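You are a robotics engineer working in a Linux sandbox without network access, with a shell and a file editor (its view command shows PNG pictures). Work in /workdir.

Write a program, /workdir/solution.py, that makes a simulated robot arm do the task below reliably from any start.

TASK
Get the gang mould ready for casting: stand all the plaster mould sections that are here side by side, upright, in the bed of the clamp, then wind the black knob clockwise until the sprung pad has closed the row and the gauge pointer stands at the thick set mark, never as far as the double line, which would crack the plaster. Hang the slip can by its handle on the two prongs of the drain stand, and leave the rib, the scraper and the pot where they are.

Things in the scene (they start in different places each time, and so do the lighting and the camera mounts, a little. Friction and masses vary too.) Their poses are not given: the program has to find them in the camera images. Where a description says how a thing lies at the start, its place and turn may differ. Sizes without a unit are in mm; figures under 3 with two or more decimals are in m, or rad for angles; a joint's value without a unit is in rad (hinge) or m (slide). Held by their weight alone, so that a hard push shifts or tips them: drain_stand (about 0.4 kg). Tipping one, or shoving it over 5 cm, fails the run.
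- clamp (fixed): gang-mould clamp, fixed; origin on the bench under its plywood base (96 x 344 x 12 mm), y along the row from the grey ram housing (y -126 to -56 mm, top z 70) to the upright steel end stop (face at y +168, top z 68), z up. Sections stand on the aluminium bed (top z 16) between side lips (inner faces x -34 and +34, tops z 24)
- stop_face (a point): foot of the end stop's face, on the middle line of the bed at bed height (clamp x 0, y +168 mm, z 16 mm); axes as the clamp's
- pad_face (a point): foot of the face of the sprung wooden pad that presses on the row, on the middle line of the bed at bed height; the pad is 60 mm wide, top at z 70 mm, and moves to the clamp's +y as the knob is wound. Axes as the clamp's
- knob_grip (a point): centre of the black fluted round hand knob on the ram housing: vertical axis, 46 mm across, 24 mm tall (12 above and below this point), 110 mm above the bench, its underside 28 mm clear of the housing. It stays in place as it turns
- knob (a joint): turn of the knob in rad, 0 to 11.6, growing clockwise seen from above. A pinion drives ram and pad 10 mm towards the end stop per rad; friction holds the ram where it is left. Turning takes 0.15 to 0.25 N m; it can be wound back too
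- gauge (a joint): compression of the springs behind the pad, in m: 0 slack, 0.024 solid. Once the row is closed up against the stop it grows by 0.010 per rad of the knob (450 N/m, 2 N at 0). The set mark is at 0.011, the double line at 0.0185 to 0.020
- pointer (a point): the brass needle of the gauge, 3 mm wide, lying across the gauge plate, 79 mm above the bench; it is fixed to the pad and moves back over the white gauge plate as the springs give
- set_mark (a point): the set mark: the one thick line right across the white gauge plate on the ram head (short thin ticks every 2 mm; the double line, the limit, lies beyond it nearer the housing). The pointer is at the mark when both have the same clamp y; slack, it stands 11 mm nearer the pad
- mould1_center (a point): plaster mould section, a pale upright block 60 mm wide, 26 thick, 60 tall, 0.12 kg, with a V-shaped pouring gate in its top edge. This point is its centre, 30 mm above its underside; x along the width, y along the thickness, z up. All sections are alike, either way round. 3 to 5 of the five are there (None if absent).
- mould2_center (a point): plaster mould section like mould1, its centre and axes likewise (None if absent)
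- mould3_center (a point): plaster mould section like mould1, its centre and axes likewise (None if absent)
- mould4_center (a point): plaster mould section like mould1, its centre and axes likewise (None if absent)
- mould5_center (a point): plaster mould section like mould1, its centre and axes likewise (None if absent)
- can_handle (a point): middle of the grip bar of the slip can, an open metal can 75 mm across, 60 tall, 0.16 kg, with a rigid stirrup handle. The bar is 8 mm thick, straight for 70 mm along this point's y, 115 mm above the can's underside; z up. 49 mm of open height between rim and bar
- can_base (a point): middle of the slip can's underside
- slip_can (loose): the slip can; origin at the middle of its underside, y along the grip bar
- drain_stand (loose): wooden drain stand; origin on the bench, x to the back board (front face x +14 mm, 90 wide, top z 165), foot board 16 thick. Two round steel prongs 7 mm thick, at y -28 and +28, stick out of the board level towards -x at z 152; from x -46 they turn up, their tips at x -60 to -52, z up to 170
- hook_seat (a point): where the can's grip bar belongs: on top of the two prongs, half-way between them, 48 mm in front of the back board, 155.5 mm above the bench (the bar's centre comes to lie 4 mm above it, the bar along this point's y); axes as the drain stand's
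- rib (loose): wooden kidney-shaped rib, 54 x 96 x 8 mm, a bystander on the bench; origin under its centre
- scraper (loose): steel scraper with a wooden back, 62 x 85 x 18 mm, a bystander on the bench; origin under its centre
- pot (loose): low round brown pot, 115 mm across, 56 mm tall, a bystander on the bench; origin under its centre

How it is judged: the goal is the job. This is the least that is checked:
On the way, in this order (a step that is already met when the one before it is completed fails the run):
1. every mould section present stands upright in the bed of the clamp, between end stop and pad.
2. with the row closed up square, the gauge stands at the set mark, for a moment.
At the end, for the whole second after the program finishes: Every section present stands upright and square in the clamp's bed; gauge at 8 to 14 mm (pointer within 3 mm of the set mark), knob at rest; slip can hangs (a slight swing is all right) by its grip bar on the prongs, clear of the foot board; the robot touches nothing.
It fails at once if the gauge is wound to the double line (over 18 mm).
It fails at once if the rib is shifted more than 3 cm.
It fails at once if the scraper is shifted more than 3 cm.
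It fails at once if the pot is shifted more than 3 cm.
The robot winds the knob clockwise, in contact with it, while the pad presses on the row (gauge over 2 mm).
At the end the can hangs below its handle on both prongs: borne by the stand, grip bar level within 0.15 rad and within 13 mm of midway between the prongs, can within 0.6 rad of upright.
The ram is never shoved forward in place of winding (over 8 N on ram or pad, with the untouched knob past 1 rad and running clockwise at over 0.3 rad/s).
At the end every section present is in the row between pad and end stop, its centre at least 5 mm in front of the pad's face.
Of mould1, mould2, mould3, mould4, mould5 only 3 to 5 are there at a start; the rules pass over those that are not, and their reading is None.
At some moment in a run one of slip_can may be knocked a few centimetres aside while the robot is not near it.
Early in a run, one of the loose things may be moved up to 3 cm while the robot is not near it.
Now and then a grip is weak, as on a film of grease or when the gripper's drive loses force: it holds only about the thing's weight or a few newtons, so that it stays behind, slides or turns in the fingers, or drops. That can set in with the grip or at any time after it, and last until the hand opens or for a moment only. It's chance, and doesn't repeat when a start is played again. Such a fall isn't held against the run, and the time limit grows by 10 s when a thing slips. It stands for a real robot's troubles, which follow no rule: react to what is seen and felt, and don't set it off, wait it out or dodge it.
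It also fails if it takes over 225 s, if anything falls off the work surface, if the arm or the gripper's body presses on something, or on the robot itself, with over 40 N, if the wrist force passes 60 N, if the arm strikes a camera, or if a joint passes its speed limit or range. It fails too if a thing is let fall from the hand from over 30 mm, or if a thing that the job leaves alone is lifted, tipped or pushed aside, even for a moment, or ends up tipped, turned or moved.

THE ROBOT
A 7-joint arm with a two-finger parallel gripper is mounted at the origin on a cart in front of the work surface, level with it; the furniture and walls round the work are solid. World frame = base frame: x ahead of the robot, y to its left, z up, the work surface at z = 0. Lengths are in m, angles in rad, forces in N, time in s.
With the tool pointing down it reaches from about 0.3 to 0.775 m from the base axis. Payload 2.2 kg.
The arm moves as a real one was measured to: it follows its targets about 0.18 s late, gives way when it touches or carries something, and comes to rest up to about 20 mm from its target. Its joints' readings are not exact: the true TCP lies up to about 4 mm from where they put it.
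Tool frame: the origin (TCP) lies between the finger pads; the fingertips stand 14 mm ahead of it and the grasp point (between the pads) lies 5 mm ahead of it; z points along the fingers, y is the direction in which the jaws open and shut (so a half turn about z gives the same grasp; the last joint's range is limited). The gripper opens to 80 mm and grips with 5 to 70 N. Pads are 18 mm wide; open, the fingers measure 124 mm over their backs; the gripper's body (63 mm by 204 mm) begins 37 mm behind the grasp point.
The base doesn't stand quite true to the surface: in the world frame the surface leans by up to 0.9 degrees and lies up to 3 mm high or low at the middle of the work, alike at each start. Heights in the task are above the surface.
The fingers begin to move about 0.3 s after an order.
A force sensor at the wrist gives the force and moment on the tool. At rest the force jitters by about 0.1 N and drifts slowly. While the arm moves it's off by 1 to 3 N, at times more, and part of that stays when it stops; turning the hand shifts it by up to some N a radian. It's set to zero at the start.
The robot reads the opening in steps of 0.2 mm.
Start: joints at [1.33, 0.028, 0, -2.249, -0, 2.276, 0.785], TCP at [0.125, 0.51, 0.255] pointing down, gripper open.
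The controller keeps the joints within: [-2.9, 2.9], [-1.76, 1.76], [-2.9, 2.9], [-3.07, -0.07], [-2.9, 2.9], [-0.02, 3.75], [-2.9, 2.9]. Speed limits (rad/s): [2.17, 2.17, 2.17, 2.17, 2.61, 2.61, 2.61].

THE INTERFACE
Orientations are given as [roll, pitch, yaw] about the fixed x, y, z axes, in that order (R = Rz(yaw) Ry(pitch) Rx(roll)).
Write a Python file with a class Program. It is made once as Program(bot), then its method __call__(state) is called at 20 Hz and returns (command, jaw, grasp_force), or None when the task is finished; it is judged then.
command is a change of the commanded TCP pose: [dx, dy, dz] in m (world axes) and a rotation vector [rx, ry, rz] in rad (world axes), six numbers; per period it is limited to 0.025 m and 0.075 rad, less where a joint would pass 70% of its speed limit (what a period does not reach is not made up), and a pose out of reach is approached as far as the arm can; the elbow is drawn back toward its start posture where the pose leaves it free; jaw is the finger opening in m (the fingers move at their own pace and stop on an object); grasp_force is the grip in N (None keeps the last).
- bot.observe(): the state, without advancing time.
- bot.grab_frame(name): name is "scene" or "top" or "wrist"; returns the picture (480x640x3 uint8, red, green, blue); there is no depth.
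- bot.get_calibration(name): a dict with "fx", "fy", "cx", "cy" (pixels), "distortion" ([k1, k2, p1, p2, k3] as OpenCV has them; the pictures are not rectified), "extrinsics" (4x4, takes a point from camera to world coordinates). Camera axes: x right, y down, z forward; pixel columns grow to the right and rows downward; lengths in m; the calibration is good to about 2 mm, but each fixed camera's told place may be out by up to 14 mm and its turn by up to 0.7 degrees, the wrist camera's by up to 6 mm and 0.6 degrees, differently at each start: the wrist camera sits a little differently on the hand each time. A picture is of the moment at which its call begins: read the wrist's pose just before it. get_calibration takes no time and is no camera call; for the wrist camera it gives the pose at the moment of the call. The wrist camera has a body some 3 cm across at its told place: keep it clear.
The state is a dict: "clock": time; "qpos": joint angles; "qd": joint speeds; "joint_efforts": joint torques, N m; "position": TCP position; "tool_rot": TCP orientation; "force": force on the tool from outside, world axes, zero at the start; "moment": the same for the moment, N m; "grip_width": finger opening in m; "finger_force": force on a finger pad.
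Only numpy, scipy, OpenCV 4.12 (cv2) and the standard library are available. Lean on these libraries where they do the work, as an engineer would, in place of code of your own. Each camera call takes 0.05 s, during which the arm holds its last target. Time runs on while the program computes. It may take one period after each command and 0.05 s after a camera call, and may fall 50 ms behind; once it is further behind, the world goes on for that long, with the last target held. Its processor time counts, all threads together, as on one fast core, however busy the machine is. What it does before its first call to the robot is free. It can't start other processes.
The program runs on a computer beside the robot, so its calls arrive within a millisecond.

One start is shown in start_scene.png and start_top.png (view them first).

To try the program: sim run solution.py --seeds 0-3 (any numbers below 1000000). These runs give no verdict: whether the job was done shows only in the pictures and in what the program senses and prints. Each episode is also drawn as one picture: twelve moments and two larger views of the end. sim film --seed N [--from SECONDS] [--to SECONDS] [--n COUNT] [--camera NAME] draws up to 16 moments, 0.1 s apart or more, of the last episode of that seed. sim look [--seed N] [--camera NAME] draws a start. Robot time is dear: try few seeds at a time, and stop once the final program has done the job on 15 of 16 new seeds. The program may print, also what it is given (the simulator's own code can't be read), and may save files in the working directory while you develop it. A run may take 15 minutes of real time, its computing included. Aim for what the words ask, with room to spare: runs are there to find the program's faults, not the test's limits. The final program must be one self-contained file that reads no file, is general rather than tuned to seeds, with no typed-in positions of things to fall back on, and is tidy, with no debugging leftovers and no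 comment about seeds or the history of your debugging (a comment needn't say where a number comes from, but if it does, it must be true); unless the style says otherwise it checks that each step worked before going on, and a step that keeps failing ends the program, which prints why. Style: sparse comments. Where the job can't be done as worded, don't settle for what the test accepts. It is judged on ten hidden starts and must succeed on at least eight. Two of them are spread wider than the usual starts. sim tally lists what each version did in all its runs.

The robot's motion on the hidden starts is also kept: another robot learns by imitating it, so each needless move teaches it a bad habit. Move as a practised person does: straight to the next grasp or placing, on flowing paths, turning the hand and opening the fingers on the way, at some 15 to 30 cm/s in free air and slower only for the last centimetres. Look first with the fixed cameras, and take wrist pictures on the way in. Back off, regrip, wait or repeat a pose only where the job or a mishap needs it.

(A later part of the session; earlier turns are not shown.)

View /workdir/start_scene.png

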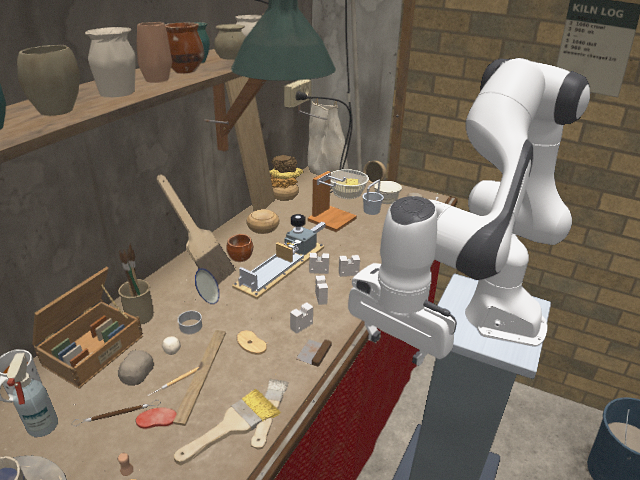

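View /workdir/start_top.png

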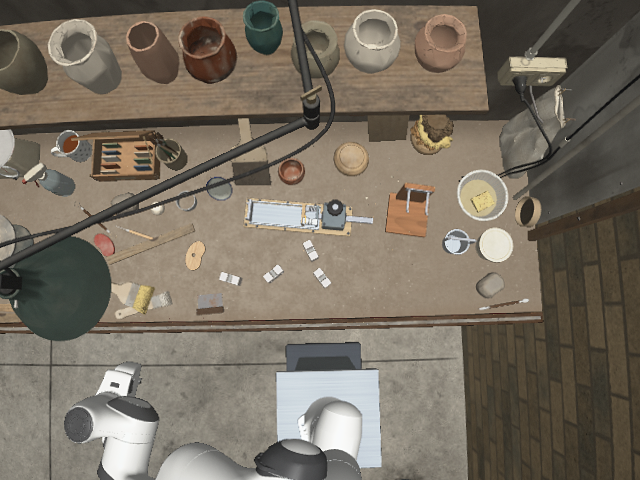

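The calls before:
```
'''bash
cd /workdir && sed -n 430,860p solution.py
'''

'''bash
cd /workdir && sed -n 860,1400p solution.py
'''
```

```text
        view.cover(thing.T, [thing.kind.solid + mm(-12, 12)[:, None]])
    bare |= ~view.sees(points.reshape(-1, 3)).reshape(bare.shape)
    clutter = binary_opening(~bare, np.ones((4, 4)))
    roomy = distance_transform_edt(np.pad(~binary_opening(~bare, np.ones((1, 2))), 1))[1:-1, 1:-1] * step > .06
    return points[::2, ::2][clutter[::2, ::2]] + mm(0, 0, 56), points[::6, ::6][roomy[::6, ::6]]


def best_fit(view, guesses, least):
    """Kind and pose of the guess that fits best, level or leaning; None if none fits well enough."""
    best = (least, None)
    for kind, guess in guesses:
        for freedom, belief in ((STANDING, 1), (LEANING, .85)):
            T, quality = refine(view, kind.outline, guess, freedom, (10, 7, 5, 3, 2))
            quality *= belief * kind.belief * score(view, kind.outline, T)
            if quality > best[0]:
                best = (quality, (kind, T))
    return best[1]


def find_section(view, near):
    """A section lying any way, on the bench, the bed or the row."""
    area = [(c - .16, c + .16) for c in near[:2]]
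    matches = []
    for kind in (UPRIGHT, FLAT, ON_SIDE):
        for level in near[2] + mm(0, 16, 70):
            for guess in spots(view, PALE, level + kind.solid[1, 2], kind.shape, 44, 4, np.arange(12) * np.pi / 12, area):
                guess[2, 3] = level
                for turn in np.arange(4 if kind is FLAT else 1) * QUARTER:
                    match, T = sweep(view, kind.outline, guess @ pose(turn=(0, 0, turn)), 4 * MM, .14, 2 * MM)
                    matches.append((match, (kind, T)))
    return best_fit(view, [guess for _, guess in sorted(matches, key=lambda match: -match[0])[:12]], .5)


def find_can(view, near):
    """The can standing, hanging or lying on its side."""
    area = [(c - .22, c + .22) for c in near[:2]]
    guesses = []
    for blob in spots(view, STEEL, near[2] + .06, lambda x, y: np.hypot(x, y) < 36, 52, 4, area=area):
        T = nudged(blob, lift(near[2]))
        guesses.append((FALLEN_CAN, home_in(view, CAN_SIDE, T, 15 * MM, np.pi, 5 * MM)[1]))
    for z in mm(0, 16, 44):
        guesses.append((CAN_KIND, home_in(view, CAN, pose(near + (0, 0, z)), .1, QUARTER, 5 * MM)[1]))
    return best_fit(view, guesses, .3)


PLATE_Z, NEEDLE_Z, PAD_Z = mm(75, 79, 70)
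SET = 11 * MM
NEEDLE_TO_PAD = 14 * MM


def find_pad(view, clamp):
    """Clamp y of the pad's face, where its wood gives way to the aluminium of the empty bed."""
    step, y = .5 * MM, mm(-20, 130)
    shade = view.plan(STEEL, clamp @ pose((0, 0, PAD_Z)), mm(-8, 18), y, step).mean(1)
    return y[0] + step * ((shade[6:] - shade[:-6]).argmax() + 3)


def plate_points(clamp, mark):
    return apply(clamp, [(-20 * MM, mark + d, PLATE_Z) for d in mm(-26, -10, 5, 15)])


def read_gauge(view, clamp):
    """Clamp y of the set mark and the compression of the springs, or None if the gauge is out of sight."""
    step, x, y = .25 * MM, mm(-23, -16), mm(-50, 130)
    brass = view.plan((0, 1, -1), clamp @ pose((0, 0, NEEDLE_Z)), x, y, step).mean(1)
    rows = np.arange(len(brass))
    weight = np.maximum(brass - .7 * brass.max(), 0) * (abs(rows - brass.argmax()) < 12)
    if brass.max() < .55:
        return None
    needle = y[0] + step * np.average(rows, weights=weight)
    s = np.arange(-26, 5, step / MM)
    printed = (s < -24.2) | (abs(s) < .9) | (abs(s + 7.5) < .25) | (abs(s + 9) < .25)
    plate = view.plan(RED, clamp @ pose((0, 0, PLATE_Z)), x, y, step).mean(1)
    match = cv2.matchTemplate(plate[:, None], cv2.GaussianBlur(np.float32(~printed)[:, None], (0, 0), 2),
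                              cv2.TM_CCOEFF_NORMED)[:, 0]
    marks = y[0] + step * np.arange(len(match)) - s[0] * MM
    match[abs(marks - needle) > 14 * MM] = 0
    mark = marks[match.argmax()]
    if match.max() < .5 or not view.sees(plate_points(clamp, mark)).all():
        return None
    return mark, SET - (needle - mark)


# ---------------------------------------------------------------- the arm

LINKS = [(0, .333, 0), (0, 0, -1), (0, .316, 1), (.0825, 0, 1), (-.0825, .384, -1), (0, 0, 1), (.088, 0, 1)]
FLANGE = pose((0, 0, .2056), (0, 0, -np.pi / 4))
JOINT_LOW = np.array([-2.9, -1.76, -2.9, -3.07, -2.9, -.02, -2.9])
JOINT_HIGH = np.array([2.9, 1.76, 2.9, -.07, 2.9, 3.75, 2.9])
JOINT_STEP = .67 * PERIOD * np.array([2.17, 2.17, 2.17, 2.17, 2.61, 2.61, 2.61])
READING_ERROR = np.array([0, 0, 0, 0, .025, -.004, -.045])
FRICTION = np.array([.66, 1, .75, .8, .95, .7, .55])
STIFFNESS = np.diag([59., 42, 95, 21, 47, 43, 14]), np.diag([340., 340, 340, 18, 18, 18])
DAMPING = np.diag([5, 7.3, 10.9, 4.8, 3.2, 4.2, 1.6]), np.diag([30, 30, 30, 2.3, 2.3, 2.3])
MASS, LAG = 2.3, .227
GAIN, TRIM_GAIN, SPEED_GAIN, STICTION_GAIN = .55, 3.6, .058, 250
TURN_RATE, TILT_RATE, WRIST_RATE = 1.3, .6, 1.45
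SHORTEST_RAMP = .3


def kinematics(q):
    T, frames = np.eye(4), []
    for (a, d, k), angle in zip(LINKS, q):
        c, s, j = np.cos(angle), np.sin(angle), 1 - abs(k)
        T = T @ [[c, -s, 0, a], [s * j, c * j, -k, -k * d], [s * k, c * k, j, j * d], [0, 0, 0, 1]]
        frames.append(T)
    T, frames = T @ FLANGE, np.array(frames)
    axes = frames[:, :3, 2]
    return T, np.r_[np.cross(axes, T[:3, 3] - frames[:, :3, 3]).T, axes.T]


def reachable(T):
    base = bearing(T[:3, 3])
    q = np.array([base, .3, 0, -2.2, 0, 2.5, base + np.pi / 4 - vector(T)[3]])
    for _ in range(8):
        at, J = kinematics(q)
        miss = twist(at, T)
        q += np.clip(np.linalg.pinv(J * [1, 1, 0, 1, 1, 1, 1]) @ miss, -.5, .5)
    return np.linalg.norm(miss) < .005 and (q > JOINT_LOW + .15).all() and (q < JOINT_HIGH - .15).all()


class Glide:
    """One smooth stroke of the hand, bowed aside if need be; overlapping strokes add up to a flowing path."""

    def __init__(self, change, speed, bow=0., wrist_turn=0.):
        self.change, self.bow, self.wrist_turn, self.start = np.array(change, float), bow, wrist_turn, 0.
        length = np.hypot(np.linalg.norm(self.change[:3]), 3 * np.linalg.norm(bow))
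        cruise = max(length / speed, np.linalg.norm(self.change[3:] / [TURN_RATE, TILT_RATE, TILT_RATE]),
                     abs(wrist_turn) / WRIST_RATE)
        self.ramp = np.clip(cruise, SHORTEST_RAMP, .5)
        self.time = max(cruise, self.ramp) + self.ramp
        self.since, self.stop = -np.inf, np.inf

    @property
    def end(self):
        return min(self.start + self.time, self.stop)

    def share(self, t):
        def run_up(s):
            s = np.maximum(s, 0)
            r = np.minimum(s, self.ramp)
            return s - r / 2 - self.ramp / (2 * np.pi) * np.sin(np.pi * r / self.ramp)

        t = np.minimum(t - self.start, self.time)
        return (run_up(t) - run_up(t - self.time + self.ramp)) / (self.time - self.ramp)

    def offset(self, share):
        return self.change * share + self.bow * 4 * share * (1 - share)

    def at(self, t):
        return self.offset(self.share(min(max(t, self.since), self.stop)))


class Arm:
    """Follows the sum of the glides, making up for the joints' lag, friction and sag.

    The plan's time, `now`, stands still while a picture is taken and slows when the joints cannot keep up.
    Errors within `play` are not fought, so that the hand gives way to what it touches.
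    """

    def __init__(self, state):
        self.sense(state)
        self.now, self.pauses = state['clock'], []
        self.origin, self.glides = vector(self.pose), []
        self.sent = kinematics(state['qpos'])[0]
        self.trim, self.slide = np.zeros(7), np.zeros(7)
        self.error = np.zeros(6)
        self.play = 0.

    def sense(self, state):
        self.clock, self.qd = state['clock'], state['qd']
        self.pose, self.jacobian = kinematics(state['qpos'] + READING_ERROR)

    def planned(self, t):
        return self.origin + sum(g.at(t) for g in self.glides)

    @property
    def goal(self):
        return self.planned(np.inf)

    @property
    def end(self):
        return max([g.end for g in self.glides], default=0)

    def speed(self):
        return (self.planned(self.now) - self.planned(self.now - .02)) / .02

    def add(self, glide, delay=0.):
        glide.start = self.now + delay
        self.glides.append(glide)
        return glide

    def glide(self, change, speed, delay=0.):
        return self.add(Glide(change, speed), delay)

    def stopping_point(self):
        return self.planned(self.now) + self.speed() * SHORTEST_RAMP / 2

    def halt(self):
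        """Cut all glides short and brake, with the second half of a glide that is now at the planned speed."""
        brake = Glide(self.speed() * SHORTEST_RAMP, np.inf)
        for glide in self.glides:
            glide.stop = min(glide.stop, self.now)
        self.add(brake, -brake.ramp).since = self.now
        self.origin = self.origin - brake.at(self.now)

    def command(self):
        t, J = self.now, self.jacobian
        self.origin = self.origin + sum(g.at(t) for g in self.glides if g.end < t - 1)
        self.glides = [g for g in self.glides if g.end >= t - 1]
        self.pauses = self.pauses[-10:] + [(self.clock, self.clock - t)]
        behind = np.interp(self.clock - np.linspace(.04, .29, 6), *zip(*self.pauses)).mean()
        due = min(self.clock - behind - LAG, t)
        to_joints = np.linalg.pinv(J)

        def joint_speeds(at):
            return to_joints @ twist(hand(self.planned(at - .04)), hand(self.planned(at + .04))) / .08

        self.error = twist(self.pose, hand(self.planned(due)))
        play = self.play * np.array([1, 1, 1, 5, 5, 5])
        error = to_joints @ (self.error - np.clip(self.error, -play, play))
        coming, present = joint_speeds(t - .06), joint_speeds(due)
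        step = PERIOD * np.clip(error, -.012, .012)
        self.trim = np.clip(self.trim + TRIM_GAIN * step / (1 + (present / .55) ** 2), -.07, .07)
        self.slide += (np.sign(coming) - self.slide) * np.minimum(1, abs(coming) / .06)
        self.slide = np.clip(self.slide + STICTION_GAIN * step / (1 + (self.qd / .013) ** 2), -1, 1)
        stiffness, damping = (joints + J.T @ tool @ J for joints, tool in (STIFFNESS, DAMPING))
        acceleration = (joint_speeds(t - .05) - joint_speeds(t - .15)) / .1
        torque = FRICTION * self.slide + damping @ coming + MASS * J[:3].T @ J[:3] @ acceleration
        extra = (self.trim - READING_ERROR + np.linalg.solve(stiffness, torque)
                 + GAIN * np.clip(error, -.05, .05) + SPEED_GAIN * (present - self.qd))
        change = twist(self.sent, nudged(hand(self.planned(t - LAG / 2)), J @ extra))
        excess = max(1, np.linalg.norm(change[:3]) / .0245, np.linalg.norm(change[3:]) / .074,
                     abs(to_joints @ change / JOINT_STEP).max())
        self.sent = nudged(self.sent, change / excess)
        self.now += PERIOD / min(excess, 4)
        return change / excess


# ---------------------------------------------------------------- grasps

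OPEN, FORCE = .08, 40
TILT = np.pi / 4


class Grasp:
    """A pose of the hand in a thing's own axes; `cost` is the clearance in mm that it must gain to be worth using."""

    def __init__(self, point, width, yaw, pitch=0., roll=0., slack=36, cost=0, force=FORCE):
        self.T, self.cost, self.force = hand([*mm(*point), yaw, pitch, roll]), cost, force
        self.width, self.opening = width * MM, min(OPEN, (width + slack) * MM)


ACROSS_WIDTH = [Grasp((0, 0, z), 60, s * QUARTER, cost=cost) for z, cost in ((49, 0), (57, 1)) for s in SIDES]
ACROSS_THICKNESS = [Grasp((0, 0, 46), 26, yaw) for yaw in (0, np.pi)]
ACROSS_FACE = [Grasp((d * np.cos(yaw), d * np.sin(yaw), z), 60, yaw, cost=cost) for yaw in np.arange(4) * QUARTER
               for d, z, cost in ((0, 20, 0), (0, 28, 1), (16, 28, 2), (-16, 28, 2))]
BY_THE_BAR = [Grasp((0, d, 117.5), 8, s * QUARTER, roll=roll, slack=slack, cost=cost + 10 * abs(roll))
              for d, slack, cost in ((0, 36, 0), (0, 16, 2), (10, 16, 4), (-10, 16, 4))
              for roll in (0, .3, -.3, .55, -.55) for s in SIDES]
LOOSE_BY_THE_BAR = [Grasp((85, 0, 44), 8, s * QUARTER, roll=.2 * s, force=5) for s in SIDES]

# Each way to tip a fallen section a quarter turn: the grasp, and the section's new axes in its old ones.
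TIP_FLAT = [(Grasp((0, 15, 21), 60, -QUARTER, -TILT), pose(mm(0, -30, 13), (-QUARTER, 0, 0)))]
TIP_SIDE = [(Grasp((s * 15, 0, 45), 26, (1 + s) * QUARTER, -TILT), pose(mm(-s * 30, 0, 30), (0, s * QUARTER, 0)))
            for s in SIDES]


# ---------------------------------------------------------------- the job

TRAVEL, CLIMB, TOUCHDOWN = .28, .2, .04
LEVEL = np.array([1, 1, 0, 1, 1, 1])
THICKNESS, GAP, STOP_Y, BED_Z, ENTRY_Z = mm(26, 3, 168, 16, 35)
AMPLE = 8 * MM
PITCH = .01
TRIES = 12


def descent(depth):
    return Glide(lift(depth), np.clip(abs(depth) / .55, TOUCHDOWN, CLIMB))


class Thing:
    def __init__(self, kind, T):
        self.kind, self.T, self.from_top = kind, T, T
        self.freedom = FIXED if kind is CLAMP_KIND else TIPPY if kind is CAN_KIND else STANDING
        self.seen = -np.inf
        self.lost = self.unchecked = False
        self.tries = self.misses = 0

    def at(self, *point):
        return apply(self.T, mm(*point))

    @property
    def summit(self):
        return apply(self.T, (0, 0, self.kind.solid[1, 2]))

    def shown(self, view):
        return view.sees(apply(self.T, self.kind.outline.points)).mean()


class Program:
    def __init__(self, bot):
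        self.bot = bot
        self.arm = self.state = None
        self.jaw, self.force = OPEN, FORCE
        self.load = self.grasp = self.gripped = self.in_hand = None
        self.slid, self.pressing, self.free_force = False, 0, 0.
        self.last_picture = -np.inf
        self.top_error = np.eye(4)
        self.row = []
        self.gauge = None
        self.at_knob = self.wound = self.hung = False
        self.steps = self.job()

    def __call__(self, state):
        self.arm = self.arm or Arm(state)
        self.sense()
        try:
            next(self.steps)
        except StopIteration:
            return None
        except Failed as why:
            print(f'Stopped: {why}')
            return None
        self.sense()
        return self.arm.command(), self.jaw, self.force

    def sense(self):
        self.state = self.bot.observe()
        self.arm.sense(self.state)

    def job(self):
        self.look_round()
        yield
        while len(self.row) < len(self.sections) or any(s.unchecked or s.lost for s in self.row):
            yield from self.attempt(self.load_section())
        while not self.wound:
            yield from self.attempt(self.wind())
        gauge = self.gauge
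        while not self.hung:
            yield from self.attempt(self.hang_can())
        print(f'Done: {len(self.row)} sections clamped, gauge at {gauge / MM:.1f} mm, can hung')

    def attempt(self, steps):
        """Run a step under watch; after a mishap, leave the hand empty and at rest."""
        try:
            for _ in steps:
                self.watch()
                yield
        except Mishap as what:
            print(f'{self.arm.clock:.1f} s: {what}')
            yield from self.let_go()

    def count_try(self, thing, what):
        thing.tries += 1
        if thing.tries > TRIES:
            raise Failed(f'{what} keeps failing')

    def watch(self):
        self.pressing = (self.pressing + 1) * (np.linalg.norm(self.state['force']) > 22)
        if np.linalg.norm(self.arm.error[:3]) > .025 or self.pressing > 1:
            raise Mishap('the hand is held up')
        if not self.load:
            return
        if not self.holding():
            raise Mishap(f'the {self.load.kind.name} slipped out')
        if self.slid or self.grip_is_weak():
            stop = self.arm.stopping_point()
            just_lifted = np.linalg.norm((hand(stop) @ self.gripped - self.load.T)[:2, 3]) < .012
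            if just_lifted or self.headroom(stop, bare=True) is not None:
                raise Mishap(f'the grip on the {self.load.kind.name} is weak')

    def holding(self):
        return self.state['grip_width'] > self.grasp.width - 5 * MM

    def grip_is_weak(self):
        return self.state['finger_force'] < self.force / 4

    def touching(self):
        return self.state['force'][2] > self.free_force + 4

    def let_go(self):
        arm, thing = self.arm, self.load
        arm.halt()
        if np.linalg.norm(arm.error[:3]) > 8 * MM:
            arm.glide(np.r_[arm.pose[:3, 3] - arm.goal[:3], 0, 0, 0], CLIMB)
        if thing:
            if self.holding() and not self.touching():
                gap = self.headroom(arm.goal, bare=False)
                down = arm.glide(lift(-gap), np.clip(gap / .5, TOUCHDOWN, CLIMB))
                while arm.now < down.end + .1 and self.holding() and not self.touching():
                    yield
                self.come_to_rest()
            thing.T, thing.lost = arm.pose @ self.in_hand, True
        yield from self.release(self.grasp.opening if thing else self.jaw or OPEN)
        yield from self.until(arm.end)

    # ------------------------------------------------------------ seeing

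    def look_round(self):
        self.wrist, self.top = self.bot.get_calibration('wrist'), self.bot.get_calibration('top')
        told = inverse(kinematics(self.state['qpos'])[0]) @ self.wrist['extrinsics']
        self.mount = calibrate_mount(View(self.wrist, told).develop(self.bot.grab_frame('wrist')), told)
        view = self.top_view()
        clamp, stand, can, sections = survey(view)
        self.clamp, self.stand, self.can = Thing(CLAMP_KIND, clamp), Thing(STAND_KIND, stand), Thing(CAN_KIND, can)
        self.sections = [Thing(UPRIGHT, T) for T in sections]
        self.things = [self.clamp, self.stand, self.can] + self.sections
        self.mark = find_pad(view, clamp) - NEEDLE_TO_PAD - SET
        self.clutter, self.free = map_bench(view, self.things)

    def top_view(self):
        return View(self.top, self.top['extrinsics']).develop(self.bot.grab_frame('top'))

    def view_past_palm(self, tool):
        view = View(self.wrist, tool @ self.mount)
        view.cover(tool, [PALM])
        return view

    def wrist_view(self):
        """What the wrist camera has in sight now, before any picture is taken."""
        self.sense()
        tool, view = self.arm.pose, self.view_past_palm(self.arm.pose)
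        view.cover(tool, fingers(self.state['grip_width'] - 4 * MM))
        if self.load in self.sections:
            view.cover(tool @ self.in_hand, [self.load.kind.solid])
        return view

    def look_from_above(self):
        """Follow whatever has been moved aside since the first look."""
```

```text
        """Follow whatever has been moved aside since the first look."""
        view = self.top_view()
        for thing in [t for t in self.things[1:] if not t.tries]:
            outline = thing.kind.outline
            least = .4 if thing is self.can else .7
            if score(view, outline, thing.from_top) < least:
                _, T = home_in(view, outline, thing.from_top, *self.leeway(thing), 4 * MM)
                T, _ = refine(view, outline, T, ON_BENCH, (2, 2, 1))
                if score(view, outline, T) > least:
                    thing.from_top, thing.T, thing.seen = T, self.top_error @ T, -np.inf
                yield

    def look(self, target):
        """Take a wrist picture if one is due and of use; true if it fixed the target's pose."""
        arm = self.arm
        overdue = arm.now - self.last_picture - .24 - .4 * abs(arm.speed()[3])
        if overdue < 0:
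            return False
        view = self.wrist_view()
        enough = {self.clamp: .25, self.stand: .35, self.can: .7}
        shown = [t for t in self.things if t is not self.load and not t.lost and t.shown(view) > enough.get(t, .85)]
        due = [t for t in shown if t is target or t.unchecked]
        if not due and not (self.load and overdue > .3):
            return False
        self.last_picture = arm.now
        view.develop(self.bot.grab_frame('wrist'))
        if self.load:
            self.check_load(view)
        due += sorted((t for t in shown if t not in due and t.seen < arm.now - 3), key=lambda t: t.seen)[:1]
        found = [t for t in due if self.locate(view, t)]
        if self.clamp in found:
            self.mark, self.gauge = read_gauge(view, self.clamp.T) or (self.mark, self.gauge)
        for section in due:
            if section.unchecked:
                self.check_seat(section, section in found)
        return target in found

    def leeway(self, thing):
        """How far a thing may have been shifted and turned since it was last seen."""
        if thing is self.clamp:
            return .008 if thing.seen > 0 else .03, .03
        if thing.lost or thing in self.row:
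            return .008, .08
        return (.08, QUARTER) if thing is self.can else (.042, .3)

    def locate(self, view, thing):
        T, outline = thing.T, thing.kind.outline
        if self.arm.now > thing.seen + 1:
            span, turn = self.leeway(thing)
            _, T = home_in(view, outline, T, span, turn, max(span / 14, 2 * MM))
        if thing.kind is CAN_KIND:  # The round rim fits at any turn, so the handle needs a search of its own.
            _, T = home_in(view, outline, refine(view, outline, T, thing.freedom)[0], 4 * MM, .7, 2 * MM)
        T, quality = refine(view, outline, T, thing.freedom)
        if quality < (.5 if thing in self.sections else .4):
            return False
        if thing is self.clamp or all(t.seen < 0 for t in self.things):
            turn = heading(T) - heading(thing.from_top) if thing is self.clamp else 0
            self.top_error = pose(T[:3, 3], (0, 0, turn)) @ pose(-thing.from_top[:3, 3])
            for other in self.things:
                if other.seen < 0:
                    other.T = self.top_error @ other.from_top
        thing.T, thing.seen, thing.lost = T, self.arm.now, False
        return True

    def check_load(self, view):
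        if self.grasp not in ACROSS_WIDTH + BY_THE_BAR:
            return
        own = self.view_past_palm(np.eye(4))
        own.logs = view.logs
        outline, swing = self.load.kind.outline, .05 if self.load is self.can else 1e-4
        _, T = max((sweep(own, outline, pose((0, 0, drop)) @ self.in_hand, MM, 0, MM) for drop in mm(*range(0, 25, 2))),
                   key=lambda match: match[0])
        T, quality = refine(own, outline, T, np.r_[mm(3, .3, 3), swing, swing / 2, 1e-4], (6, 4, 2))
        point = self.grasp.T[:3, 3]
        self.slid = quality < .3 or np.linalg.norm(apply(T, point) - apply(self.gripped, point)) > 6 * MM
        if quality >= .3:
            drop = T[2, 3] - self.in_hand[2, 3]
            if self.slid and drop > 3 * MM:
                self.arm.glide(lift(drop), CLIMB)
            self.in_hand = T

    def without_known_sections(self, view):
        known = [s for s in self.sections if not s.lost and s.shown(view) > 0]
        for section in known:
            section.lost = section.shown(view) > .85 and not self.locate(view, section)
        for section in known:
            if not section.lost:
                top = section.kind.solid + mm(-1, 1)[:, None]
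                top[0, 2] = top[1, 2] - 2 * MM
                view.erase(section.T, top)
        return view

    def search(self, thing):
        """Find how a lost thing lies now: between the fingers if it is still there, or else from higher up."""
        arm = self.arm
        view = self.view_past_palm(arm.pose)
        if thing.kind is not ON_SIDE and thing.T[2, 2] > .995 and thing.shown(view) > .6:
            thing.seen = arm.now - 2
            if self.locate(view.develop(self.bot.grab_frame('wrist')), thing):
                return
        place = np.r_[thing.T[:2, 3], self.clamp.T[2, 3]]
        yaw = np.clip(arm.goal[3], *yaw_range(place))
        for height in np.array([.15, .21, .27]) + .06 * (thing is self.can):
            spot = np.r_[place + (-.03 * np.cos(yaw), -.03 * np.sin(yaw), height), yaw, 0, 0]
            yield from self.fly(lambda: spot, None)
            yield from self.until(arm.end + .2)
            view = self.wrist_view().develop(self.bot.grab_frame('wrist'))
            if thing is self.can:
                found = find_can(view, place)
            else:
                found = find_section(self.without_known_sections(view), place)
            if found:
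                kind, T = found
                if kind is ON_SIDE and T[:3, 1] @ thing.T[:3, 1] < 0:
                    T = T @ pose(turn=(0, 0, np.pi))  # Its gate is hidden, so keep tipping it the same way.
                thing.kind, thing.T, thing.seen, thing.lost = kind, T, arm.now, False
                thing.freedom = STANDING if T[2, 2] > .9999 and thing is not self.can else TIPPY
                return
        raise Failed(f'the {thing.kind.name} cannot be found again')

    # ------------------------------------------------------------ keeping clear

    def obstacles(self, but, clutter=True):
        points = [apply(t.T, t.kind.roof) for t in self.things if t is not but]
        return np.vstack(points + [apply(self.top_error, self.clutter)] * clutter)

    def bodies(self, T):
        """The frames and solids of the hand at T and of what it carries."""
        bodies = [(T, HAND + fingers(self.grasp.width if self.load else self.jaw))]
        if self.load:
            bodies.append((T @ self.in_hand, [self.load.kind.solid]))
        return bodies

    def clear(self, v, points, margin):
        return all(shortfall(T, solids, points, margin) < -4 * MM for T, solids in self.bodies(hand(v)))

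    def headroom(self, v, bare):
        """How far the load at v is above what is under it; if `bare`, None unless that is bare bench."""
        T, solids = self.bodies(hand(v))[1]
        to_bench = lowest(T, solids) - self.clamp.T[2, 3]
        to_things = -shortfall(T, solids, self.obstacles(self.load, clutter=bare), 5 * MM * bare)
        return None if bare and to_things < to_bench else max(0, min(to_bench, to_things))

    def room(self, T, grasp, points):
        """Sideways clearance of the open hand at T, up to 12 mm; negative if it cannot get there."""
        solids = HAND + fingers(grasp.opening)
        room = next((m for m in mm(12, 8, 4, 1) if shortfall(T, solids, points, m) < -4 * MM), -1)
        return room if room > 0 and reachable(T) else -1

    def effort(self, thing, grasp, yaw):
        return grasp.cost + abs(vector(thing.T @ grasp.T)[3] - yaw)

    def best_grasp(self, thing, grasps, yaw):
        """The grasp with the most room for the least effort, as (room, grasp); the room is negative if none fits."""
        points = self.obstacles(thing, clutter=False)
        best, merit = (-1, None), -np.inf
        for grasp in sorted(grasps, key=lambda g: self.effort(thing, g, yaw)):
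            effort = self.effort(thing, grasp, yaw)
            if AMPLE / MM - effort <= merit:
                break
            room = min(self.room(thing.T @ grasp.T, grasp, points), AMPLE)
            if room > 0 and room / MM - effort > merit:
                best, merit = (room, grasp), room / MM - effort
        return best

    def heights(self, start, across, points):
        """Shares of the way along a level glide, and the least height of the hand at each."""
        length = np.linalg.norm(across.change[:2]) + .04 * np.linalg.norm(across.change[3:])
        shares = (1 - np.cos(np.linspace(.1, np.pi - .1, 22))) / 2
        heights = np.full(len(shares), -1.)
        for i, share in enumerate(shares):
            way = length * min(share, 1 - share)
            if way < 2 * MM:
                continue
            for T, solids in self.bodies(hand(start + across.offset(share))):
                bench = self.clamp.T[2, 3] + min(.02, way) - lowest(T, solids)
                needed = max(bench, shortfall(T, solids, points, min(.014, .25 * way)))
                heights[i] = max(heights[i], start[2] + needed + min(.01, way))
        return shares, heights

    # ------------------------------------------------------------ moving

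    def until(self, time, thing=None, target=None):
        while self.arm.now < time - 1e-6:
            if thing and self.look(thing):
                self.steer(target)
            yield

    def steer(self, target):
        """Bend the path to a new sighting; returns when the hand will have made up the bulk of it."""
        change = (target() - self.arm.goal) * LEVEL
        change[3] = wrap(change[3])
        size = np.linalg.norm(change[:2]) + .03 * np.linalg.norm(change[3:])
        if size < .4 * MM:
            return 0
        end = self.arm.glide(change, .12).end
        return end - .3 if size > 5 * MM else 0

    def route(self, start, aim, floor):
        """A level glide towards the aim, straight or bowed round what is in the way, and its heights."""
        change, points = (aim - start) * LEVEL, self.obstacles(self.load)
        aside = np.r_[change[1], -change[0], 0, 0, 0, 0] / max(np.linalg.norm(change[:2]), .05)
        wrist_turn = change[3] - wrap(bearing(aim) - bearing(start))
        routes = []
        for bow in (0, .035, -.035, .08, -.08):
            across = Glide(change, TRAVEL, bow * aside, wrist_turn)
            shares, heights = self.heights(start, across, points)
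            top = max(heights.max(), floor)
            routes.append((top + .4 * abs(bow), (across, top, shares, heights - 1e-4)))
            if top < floor + .012 or not self.load:
                break
        return min(routes, key=lambda route: route[0])[1]

    def take_off(self, aim, floor=0.):
        """Start an arc to above the aim; returns when it gets there, and how much sooner it may start down."""
        arm, start = self.arm, self.arm.goal
        across, top, shares, heights = self.route(start, aim, max(aim[2], floor))
        up, down = Glide(lift(top - start[2]), CLIMB), descent(aim[2] - top)
        t = np.linspace(0, across.time, 60)
        passing, delays = np.interp(shares, across.share(t), t), np.arange(0, 3, PERIOD)
        lead = max([d for d in delays if d < min(.55, across.time) and
                    (top + down.change[2] * down.share(passing - across.time + d) > heights).all()], default=0)
        if top < start[2]:
            slope = Glide(across.change + up.change, TRAVEL, across.bow, across.wrist_turn)
            return arm.add(slope).end, lead
        delay = next(d for d in delays if (start[2] + up.change[2] * up.share(passing + d) > heights).all())
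        return max(arm.add(up).end - .2, arm.add(across, delay).end), lead

    def fly(self, target, thing, floor=0., overlap=lambda: 0):
        """Arc to target(), which follows the sightings of the thing; returns overlap() seconds before the end."""
        arm = self.arm
        arrival, lead = self.take_off(target(), floor)
        seen = thing is None or thing.seen > (0 if thing is self.clamp else arm.now - .5)
        while not seen or arm.now < arrival - lead:
            if not seen and arm.now > arrival + .8:
                thing.lost = thing not in (self.clamp, self.stand)
                raise Mishap(f'the {thing.kind.name} is not where it was')
            yield
            if self.look(thing):
                seen, arrival = True, max(arrival, self.steer(target))
        down = arm.add(descent(target()[2] - arm.goal[2]))
        if abs(down.change[2]) > 8 * MM:
            arrival = max(arrival, down.end)
        yield from self.until(arrival - overlap(), thing, target)

    def grip(self, width):
        self.jaw = 0.
        yield from self.until(self.arm.now + .35)
        deadline, last = self.arm.now + 1.2, np.inf
        while self.arm.now < deadline and abs(last - self.state['grip_width']) > .5 * MM:
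            last = self.state['grip_width']
            yield
        if abs(last - width) > 4 * MM:
            raise Mishap(f'the fingers closed to {last / MM:.0f} mm instead of {width / MM:.0f}')

    def release(self, opening, meanwhile=()):
        loose = min(self.state['grip_width'] + MM, opening - MM)
        self.jaw, self.load = opening, None
        deadline = self.arm.now + .6
        yield
        yield from meanwhile
        while self.arm.now < deadline and self.state['grip_width'] < loose:
            yield
        self.arm.play = 0.

    def pick(self, thing, grasp):
        def target():
            return vector(thing.T @ grasp.T)

        self.grasp, self.jaw, self.force = grasp, grasp.opening, grasp.force
        floor = thing.summit[2] + .055
        if thing.seen > self.arm.now - .5:
            floor = min(floor, self.arm.goal[2])
        yield from self.fly(target, thing, floor, lambda: .2)
        self.free_force = self.state['force'][2]
        yield from self.grip(grasp.width)
        offset = (inverse(self.arm.pose) @ thing.T @ grasp.T)[:3, 3]
        self.in_hand = self.gripped = pose(offset * [1, 0, 1]) @ inverse(grasp.T)
        self.load, self.slid = thing, False

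    def carrying(self, T):
        """Where the hand must be for its load to be at T."""
        return vector(T @ inverse(self.in_hand))

    def set_down(self, target, thing):
        """Lower the load to target() or until it touches; true if it got there."""
        def gap():
            return arm.pose[2, 3] - target()[2]

        arm = self.arm
        down = arm.glide(target() - arm.goal - lift(1.5 * MM), TOUCHDOWN)
        while gap() > 2 * MM and not self.touching() and arm.now < down.end + .25:
            if arm.now < down.end - .3 and self.look(thing):
                self.steer(target)
            yield
        landed = gap() < 5.5 * MM
        if gap() > 3 * MM:
            self.come_to_rest()
        arm.play = 4 * MM * landed
        return landed

    def come_to_rest(self):
        """Stop going down, and ease off if the load already bears on something."""
        arm = self.arm
        arm.halt()
        if self.touching():
            arm.glide(lift(arm.pose[2, 3] - arm.goal[2] - MM), CLIMB)
        arm.play = 4 * MM

    # ------------------------------------------------------------ the sections

    def in_clamp(self, section):
        return inverse(self.clamp.T) @ section.T

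    def on_clamp(self, section):
        x, y, _ = self.in_clamp(section)[:3, 3]
        return abs(x) < .07 and -.15 < y < .19

    def row_end(self, count):
        return self.in_clamp(self.row[count - 1])[1, 3] - THICKNESS / 2 if count else STOP_Y

    def slack_pad_y(self):
        return self.mark + SET + NEEDLE_TO_PAD

    def seated(self, section, place):
        """Upright between the lips, near enough the row to leave room for the rest."""
        T, rest = self.in_clamp(section), len(self.sections) - place - 1
        least = self.slack_pad_y() + (rest * (THICKNESS + GAP) + GAP if rest else -GAP)
        return (section.kind is UPRIGHT and T[2, 2] > .995 and abs(wrap(heading(T), np.pi)) < .12
                and abs(T[0, 3]) < 6 * MM and abs(T[2, 3] - BED_Z) < 6 * MM
                and least < T[1, 3] - THICKNESS / 2 < self.row_end(place) - THICKNESS + 4 * MM)

    def check_seat(self, section, found):
        section.misses += not found
        if found or section.misses > 2:
            section.unchecked = False
            if not found or not self.seated(section, self.row.index(section)):
                section.lost = True
                raise Mishap('a section does not stand right in the bed')

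    def find_lost_sections(self):
        while lost := [s for s in self.sections if s.lost]:
            self.count_try(lost[0], 'finding a section')
            lost[0].unchecked = False
            yield from self.search(lost[0])
        self.row = []
        for section in sorted(self.sections, key=lambda s: -self.in_clamp(s)[1, 3]):
            if self.seated(section, len(self.row)):
                self.row.append(section)
            section.unchecked = section in self.row and section.unchecked

    def load_section(self):
        if any(s.lost for s in self.sections):
            yield from self.find_lost_sections()
        waiting = [s for s in self.sections if s not in self.row]
        if not waiting:
            yield from self.go_to_knob()
            for section in self.row:
                section.lost = section.unchecked
            self.at_knob = not any(s.lost for s in self.row)
            return
        gate = self.clamp.at(-80, self.row_end(len(self.row)) / MM, 0)
        grasps = {s: self.best_grasp(s, ACROSS_WIDTH, heading(self.clamp.T) + QUARTER)
                  if s.kind is UPRIGHT else (-1, None) for s in waiting}

        def urgency(s):
            just_seen = s.seen > self.arm.now - .2
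            return self.on_clamp(s), grasps[s][0], just_seen, -np.linalg.norm(s.T[:3, 3] - gate)

        section = max(waiting, key=urgency)
        self.count_try(section, 'loading a section')
        room, grasp = grasps[section]
        if room < 0:
            yield from self.rearrange(section)
        else:
            yield from self.pick(section, grasp)
            yield from self.place(section)

    def place(self, section):
        """Carry the section in low over the side lip, or from above if that way is blocked."""
        arm, clamp = self.arm, self.clamp
        turn = QUARTER - heading(self.grasp.T)

        def slot(x, z, wide):
            y = self.row_end(len(self.row)) - GAP - THICKNESS / 2
            spare = y - THICKNESS / 2 - self.slack_pad_y()
            y -= wide * np.clip((spare - GAP) / 2, 0, .01) + min(spare - GAP, 0) / 2
            return self.carrying(clamp.T @ pose((x, y, z), (0, 0, turn)))

        def over_bed():
            return slot(0, ENTRY_Z, .6)

        def entry():
            return Glide(over_bed() - arm.goal, CLIMB)

        def overlap():
            inwards = entry()
            return next((d for d in (.55, .4, .25) if all(
                self.clear(arm.planned(arm.end - d + t) + inwards.at(t), points, 4 * MM)
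                for t in np.linspace(0, d, 5))), .1)

        points = self.obstacles(section)
        side = 1 if self.in_clamp(section)[0, 3] > .06 else -1
        if not self.on_clamp(section) and all(self.clear(slot(side * x, ENTRY_Z, 1), points, margin)
                                              for x, margin in ((.11, .012), (.085, .006))):
            yield from self.fly(lambda: slot(.11 * side, ENTRY_Z, 1), clamp, overlap=overlap)
            yield from self.until(arm.add(entry()).end - .4, clamp, over_bed)
        else:
            yield from self.fly(lambda: slot(0, ENTRY_Z, 1), clamp, overlap=lambda: .3)
        if not (yield from self.set_down(lambda: slot(0, BED_Z, 0), clamp)):
            yield from self.until(arm.add(entry()).end, clamp, over_bed)
            if not (yield from self.set_down(lambda: slot(0, BED_Z, 0), clamp)):
                raise Mishap('the section does not go down onto the bed')
        x, y, _ = (inverse(clamp.T) @ arm.pose @ self.in_hand)[:3, 3]
        section.T, section.freedom = clamp.T @ pose((x, y, BED_Z), (0, 0, turn)), STANDING
        self.row.append(section)
        section.unchecked, section.misses = True, 0
        yield from self.release(OPEN, self.look_from_above())
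        self.last_picture = arm.now + .2

    def rearrange(self, section):
        """Tip a fallen section up, or move one that cannot be gripped as needed to an open place."""
        points, near = self.obstacles(section), self.obstacles(section, clutter=False)
        tips = TIP_FLAT if section.kind is FLAT else TIP_SIDE if section.kind is ON_SIDE else []
        lifts = ACROSS_FACE if section.kind is FLAT else ACROSS_THICKNESS + ACROSS_WIDTH
        lifts = sorted(lifts, key=lambda g: self.effort(section, g, self.arm.goal[3])
                       - min(self.room(section.T @ g.T, g, near), AMPLE) / MM)
        moves = [(g, axes, ACROSS_WIDTH, points) for g, axes in tips]
        moves += [(g, np.eye(4), [g for g, _ in tips] or ACROSS_WIDTH, near) for g in lifts]
        places = apply(self.top_error, self.free)
        places = places[np.argsort(np.linalg.norm(places - section.T[:3, 3], axis=1))]
        places = [p for p in places if np.linalg.norm(points[:, :2] - p[:2], axis=1).min() > .06][:40]
        for grasp, axes, following, around in moves:
            if self.room(section.T @ grasp.T, grasp, around) < 0:
                continue
            held = inverse(axes) @ grasp.T
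            straight = vector(section.T @ grasp.T)[3] - vector(held)[3]
            for place in places:
                for turn in np.array([0, 1, -1, 2, -2, 3, -3, 4]) * np.pi / 4:
                    T = pose(place, (0, 0, straight + turn))
                    if (self.room(T @ held, grasp, points) >= AMPLE
                            and any(self.room(T @ g.T, g, points) > AMPLE for g in following)):
                        yield from self.shift(section, grasp, axes, T)
                        return
        raise Failed('a section lies where it cannot be gripped')

    def shift(self, section, grasp, axes, T):
        yield from self.pick(section, grasp)
        self.in_hand = self.in_hand @ axes
        if section.kind is FLAT and axes[2, 2] < .5:
            section.kind = UPRIGHT
        yield from self.fly(lambda: self.carrying(T) + lift(.012), None, overlap=lambda: .2)
        yield from self.set_down(lambda: self.carrying(T), None)
        yield from self.until(self.arm.end)
        section.T, section.freedom, section.lost = T, STANDING, section.kind is ON_SIDE
        yield from self.release(grasp.opening)

    # ------------------------------------------------------------ the knob

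    def turn_left(self):
        if self.gauge is not None and self.gauge > 6 * MM:
            return (SET - self.gauge) / PITCH
        return (STOP_Y - len(self.row) * THICKNESS - NEEDLE_TO_PAD - self.mark) / PITCH

    def over_knob(self, z, turn):
        """The hand over the knob, with `turn` to go before its camera looks along the row."""
        position = self.clamp.at(*KNOB[:2], z)
        return np.r_[position, np.clip(heading(self.clamp.T) - 1.3 + turn, *yaw_range(position)), 0, 0]

    def go_to_knob(self):
        self.jaw, self.force = OPEN, FORCE
        yield from self.fly(lambda: self.over_knob(115, self.turn_left()), self.clamp, overlap=lambda: .2)

    def wind(self):
        self.count_try(self.clamp, 'winding the knob')
        at_knob, self.at_knob = self.at_knob, False
        if self.gauge is None:
            at_knob = False
            yield from self.view_gauge()
        if abs(self.gauge - SET) > 1.5 * MM:
            if not at_knob:
                yield from self.go_to_knob()
            yield from self.turn_knob(self.turn_left())
            yield from self.view_gauge()
        if abs(self.gauge - SET) > 1.5 * MM:
            raise Mishap(f'the gauge stands at {self.gauge / MM:.1f} mm')
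        if abs(STOP_Y - self.slack_pad_y() + self.gauge - len(self.row) * THICKNESS) > 5 * MM:
            raise Failed('the row is not closed up square')
        self.wound = True

    def turn_knob(self, left):
        arm = self.arm
        while left:
            stroke = arm.goal[3] - self.over_knob(115, 0)[3]
            stroke = left if left < stroke + .25 else stroke
            yield from self.grip(46 * MM)
            arm.play, self.gauge = 3 * MM, None
            turn = arm.glide([0, 0, 0, -stroke, 0, 0], TRAVEL)
            while arm.now < turn.end - .1:
                if self.grip_is_weak():
                    raise Mishap('the grip on the knob is weak')
                yield
            self.mark, left = self.mark + PITCH * stroke, left - stroke
            yield from self.release(OPEN, () if left else self.look_from_above())
            if left:
                yield from self.until(arm.glide(self.over_knob(115, left) - arm.goal, TRAVEL).end - .25)

    def view_gauge(self):
        """Rise over the knob until the gauge can be read."""
        arm = self.arm
        self.take_off(self.over_knob(290, 0))
        while self.gauge is None:
            if arm.now > arm.end + .8:
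                raise Mishap('the gauge cannot be read')
            if arm.now > arm.end or self.wrist_view().sees(plate_points(self.clamp.T, self.mark + 2 * MM)).all():
                self.look(self.clamp)
            if self.gauge is None:
                yield
        arm.halt()

    # ------------------------------------------------------------ the can

    def bar_on_stand(self):
        return apply(inverse(self.stand.T), self.can.at(0, 0, 115)) / MM

    def hangs(self):
        x, y, z = self.bar_on_stand()
        return -52 < x < -10 and abs(y) < 10 and abs(z - 159.5) < 8 and abs(self.can.T[2, 1]) < .15

    def hang_can(self):
        arm, can, stand = self.arm, self.can, self.stand
        self.count_try(can, 'hanging the can')
        if can.lost:
            yield from self.search(can)
        if not self.hangs():
            room, grasp = self.best_grasp(can, LOOSE_BY_THE_BAR if can.kind is FALLEN_CAN else BY_THE_BAR, arm.goal[3])
            if room < 0:
                raise Failed('the can is where it cannot be gripped')
            yield from self.pick(can, grasp)
            if can.kind is FALLEN_CAN:
                yield from self.stand_can_up()
```

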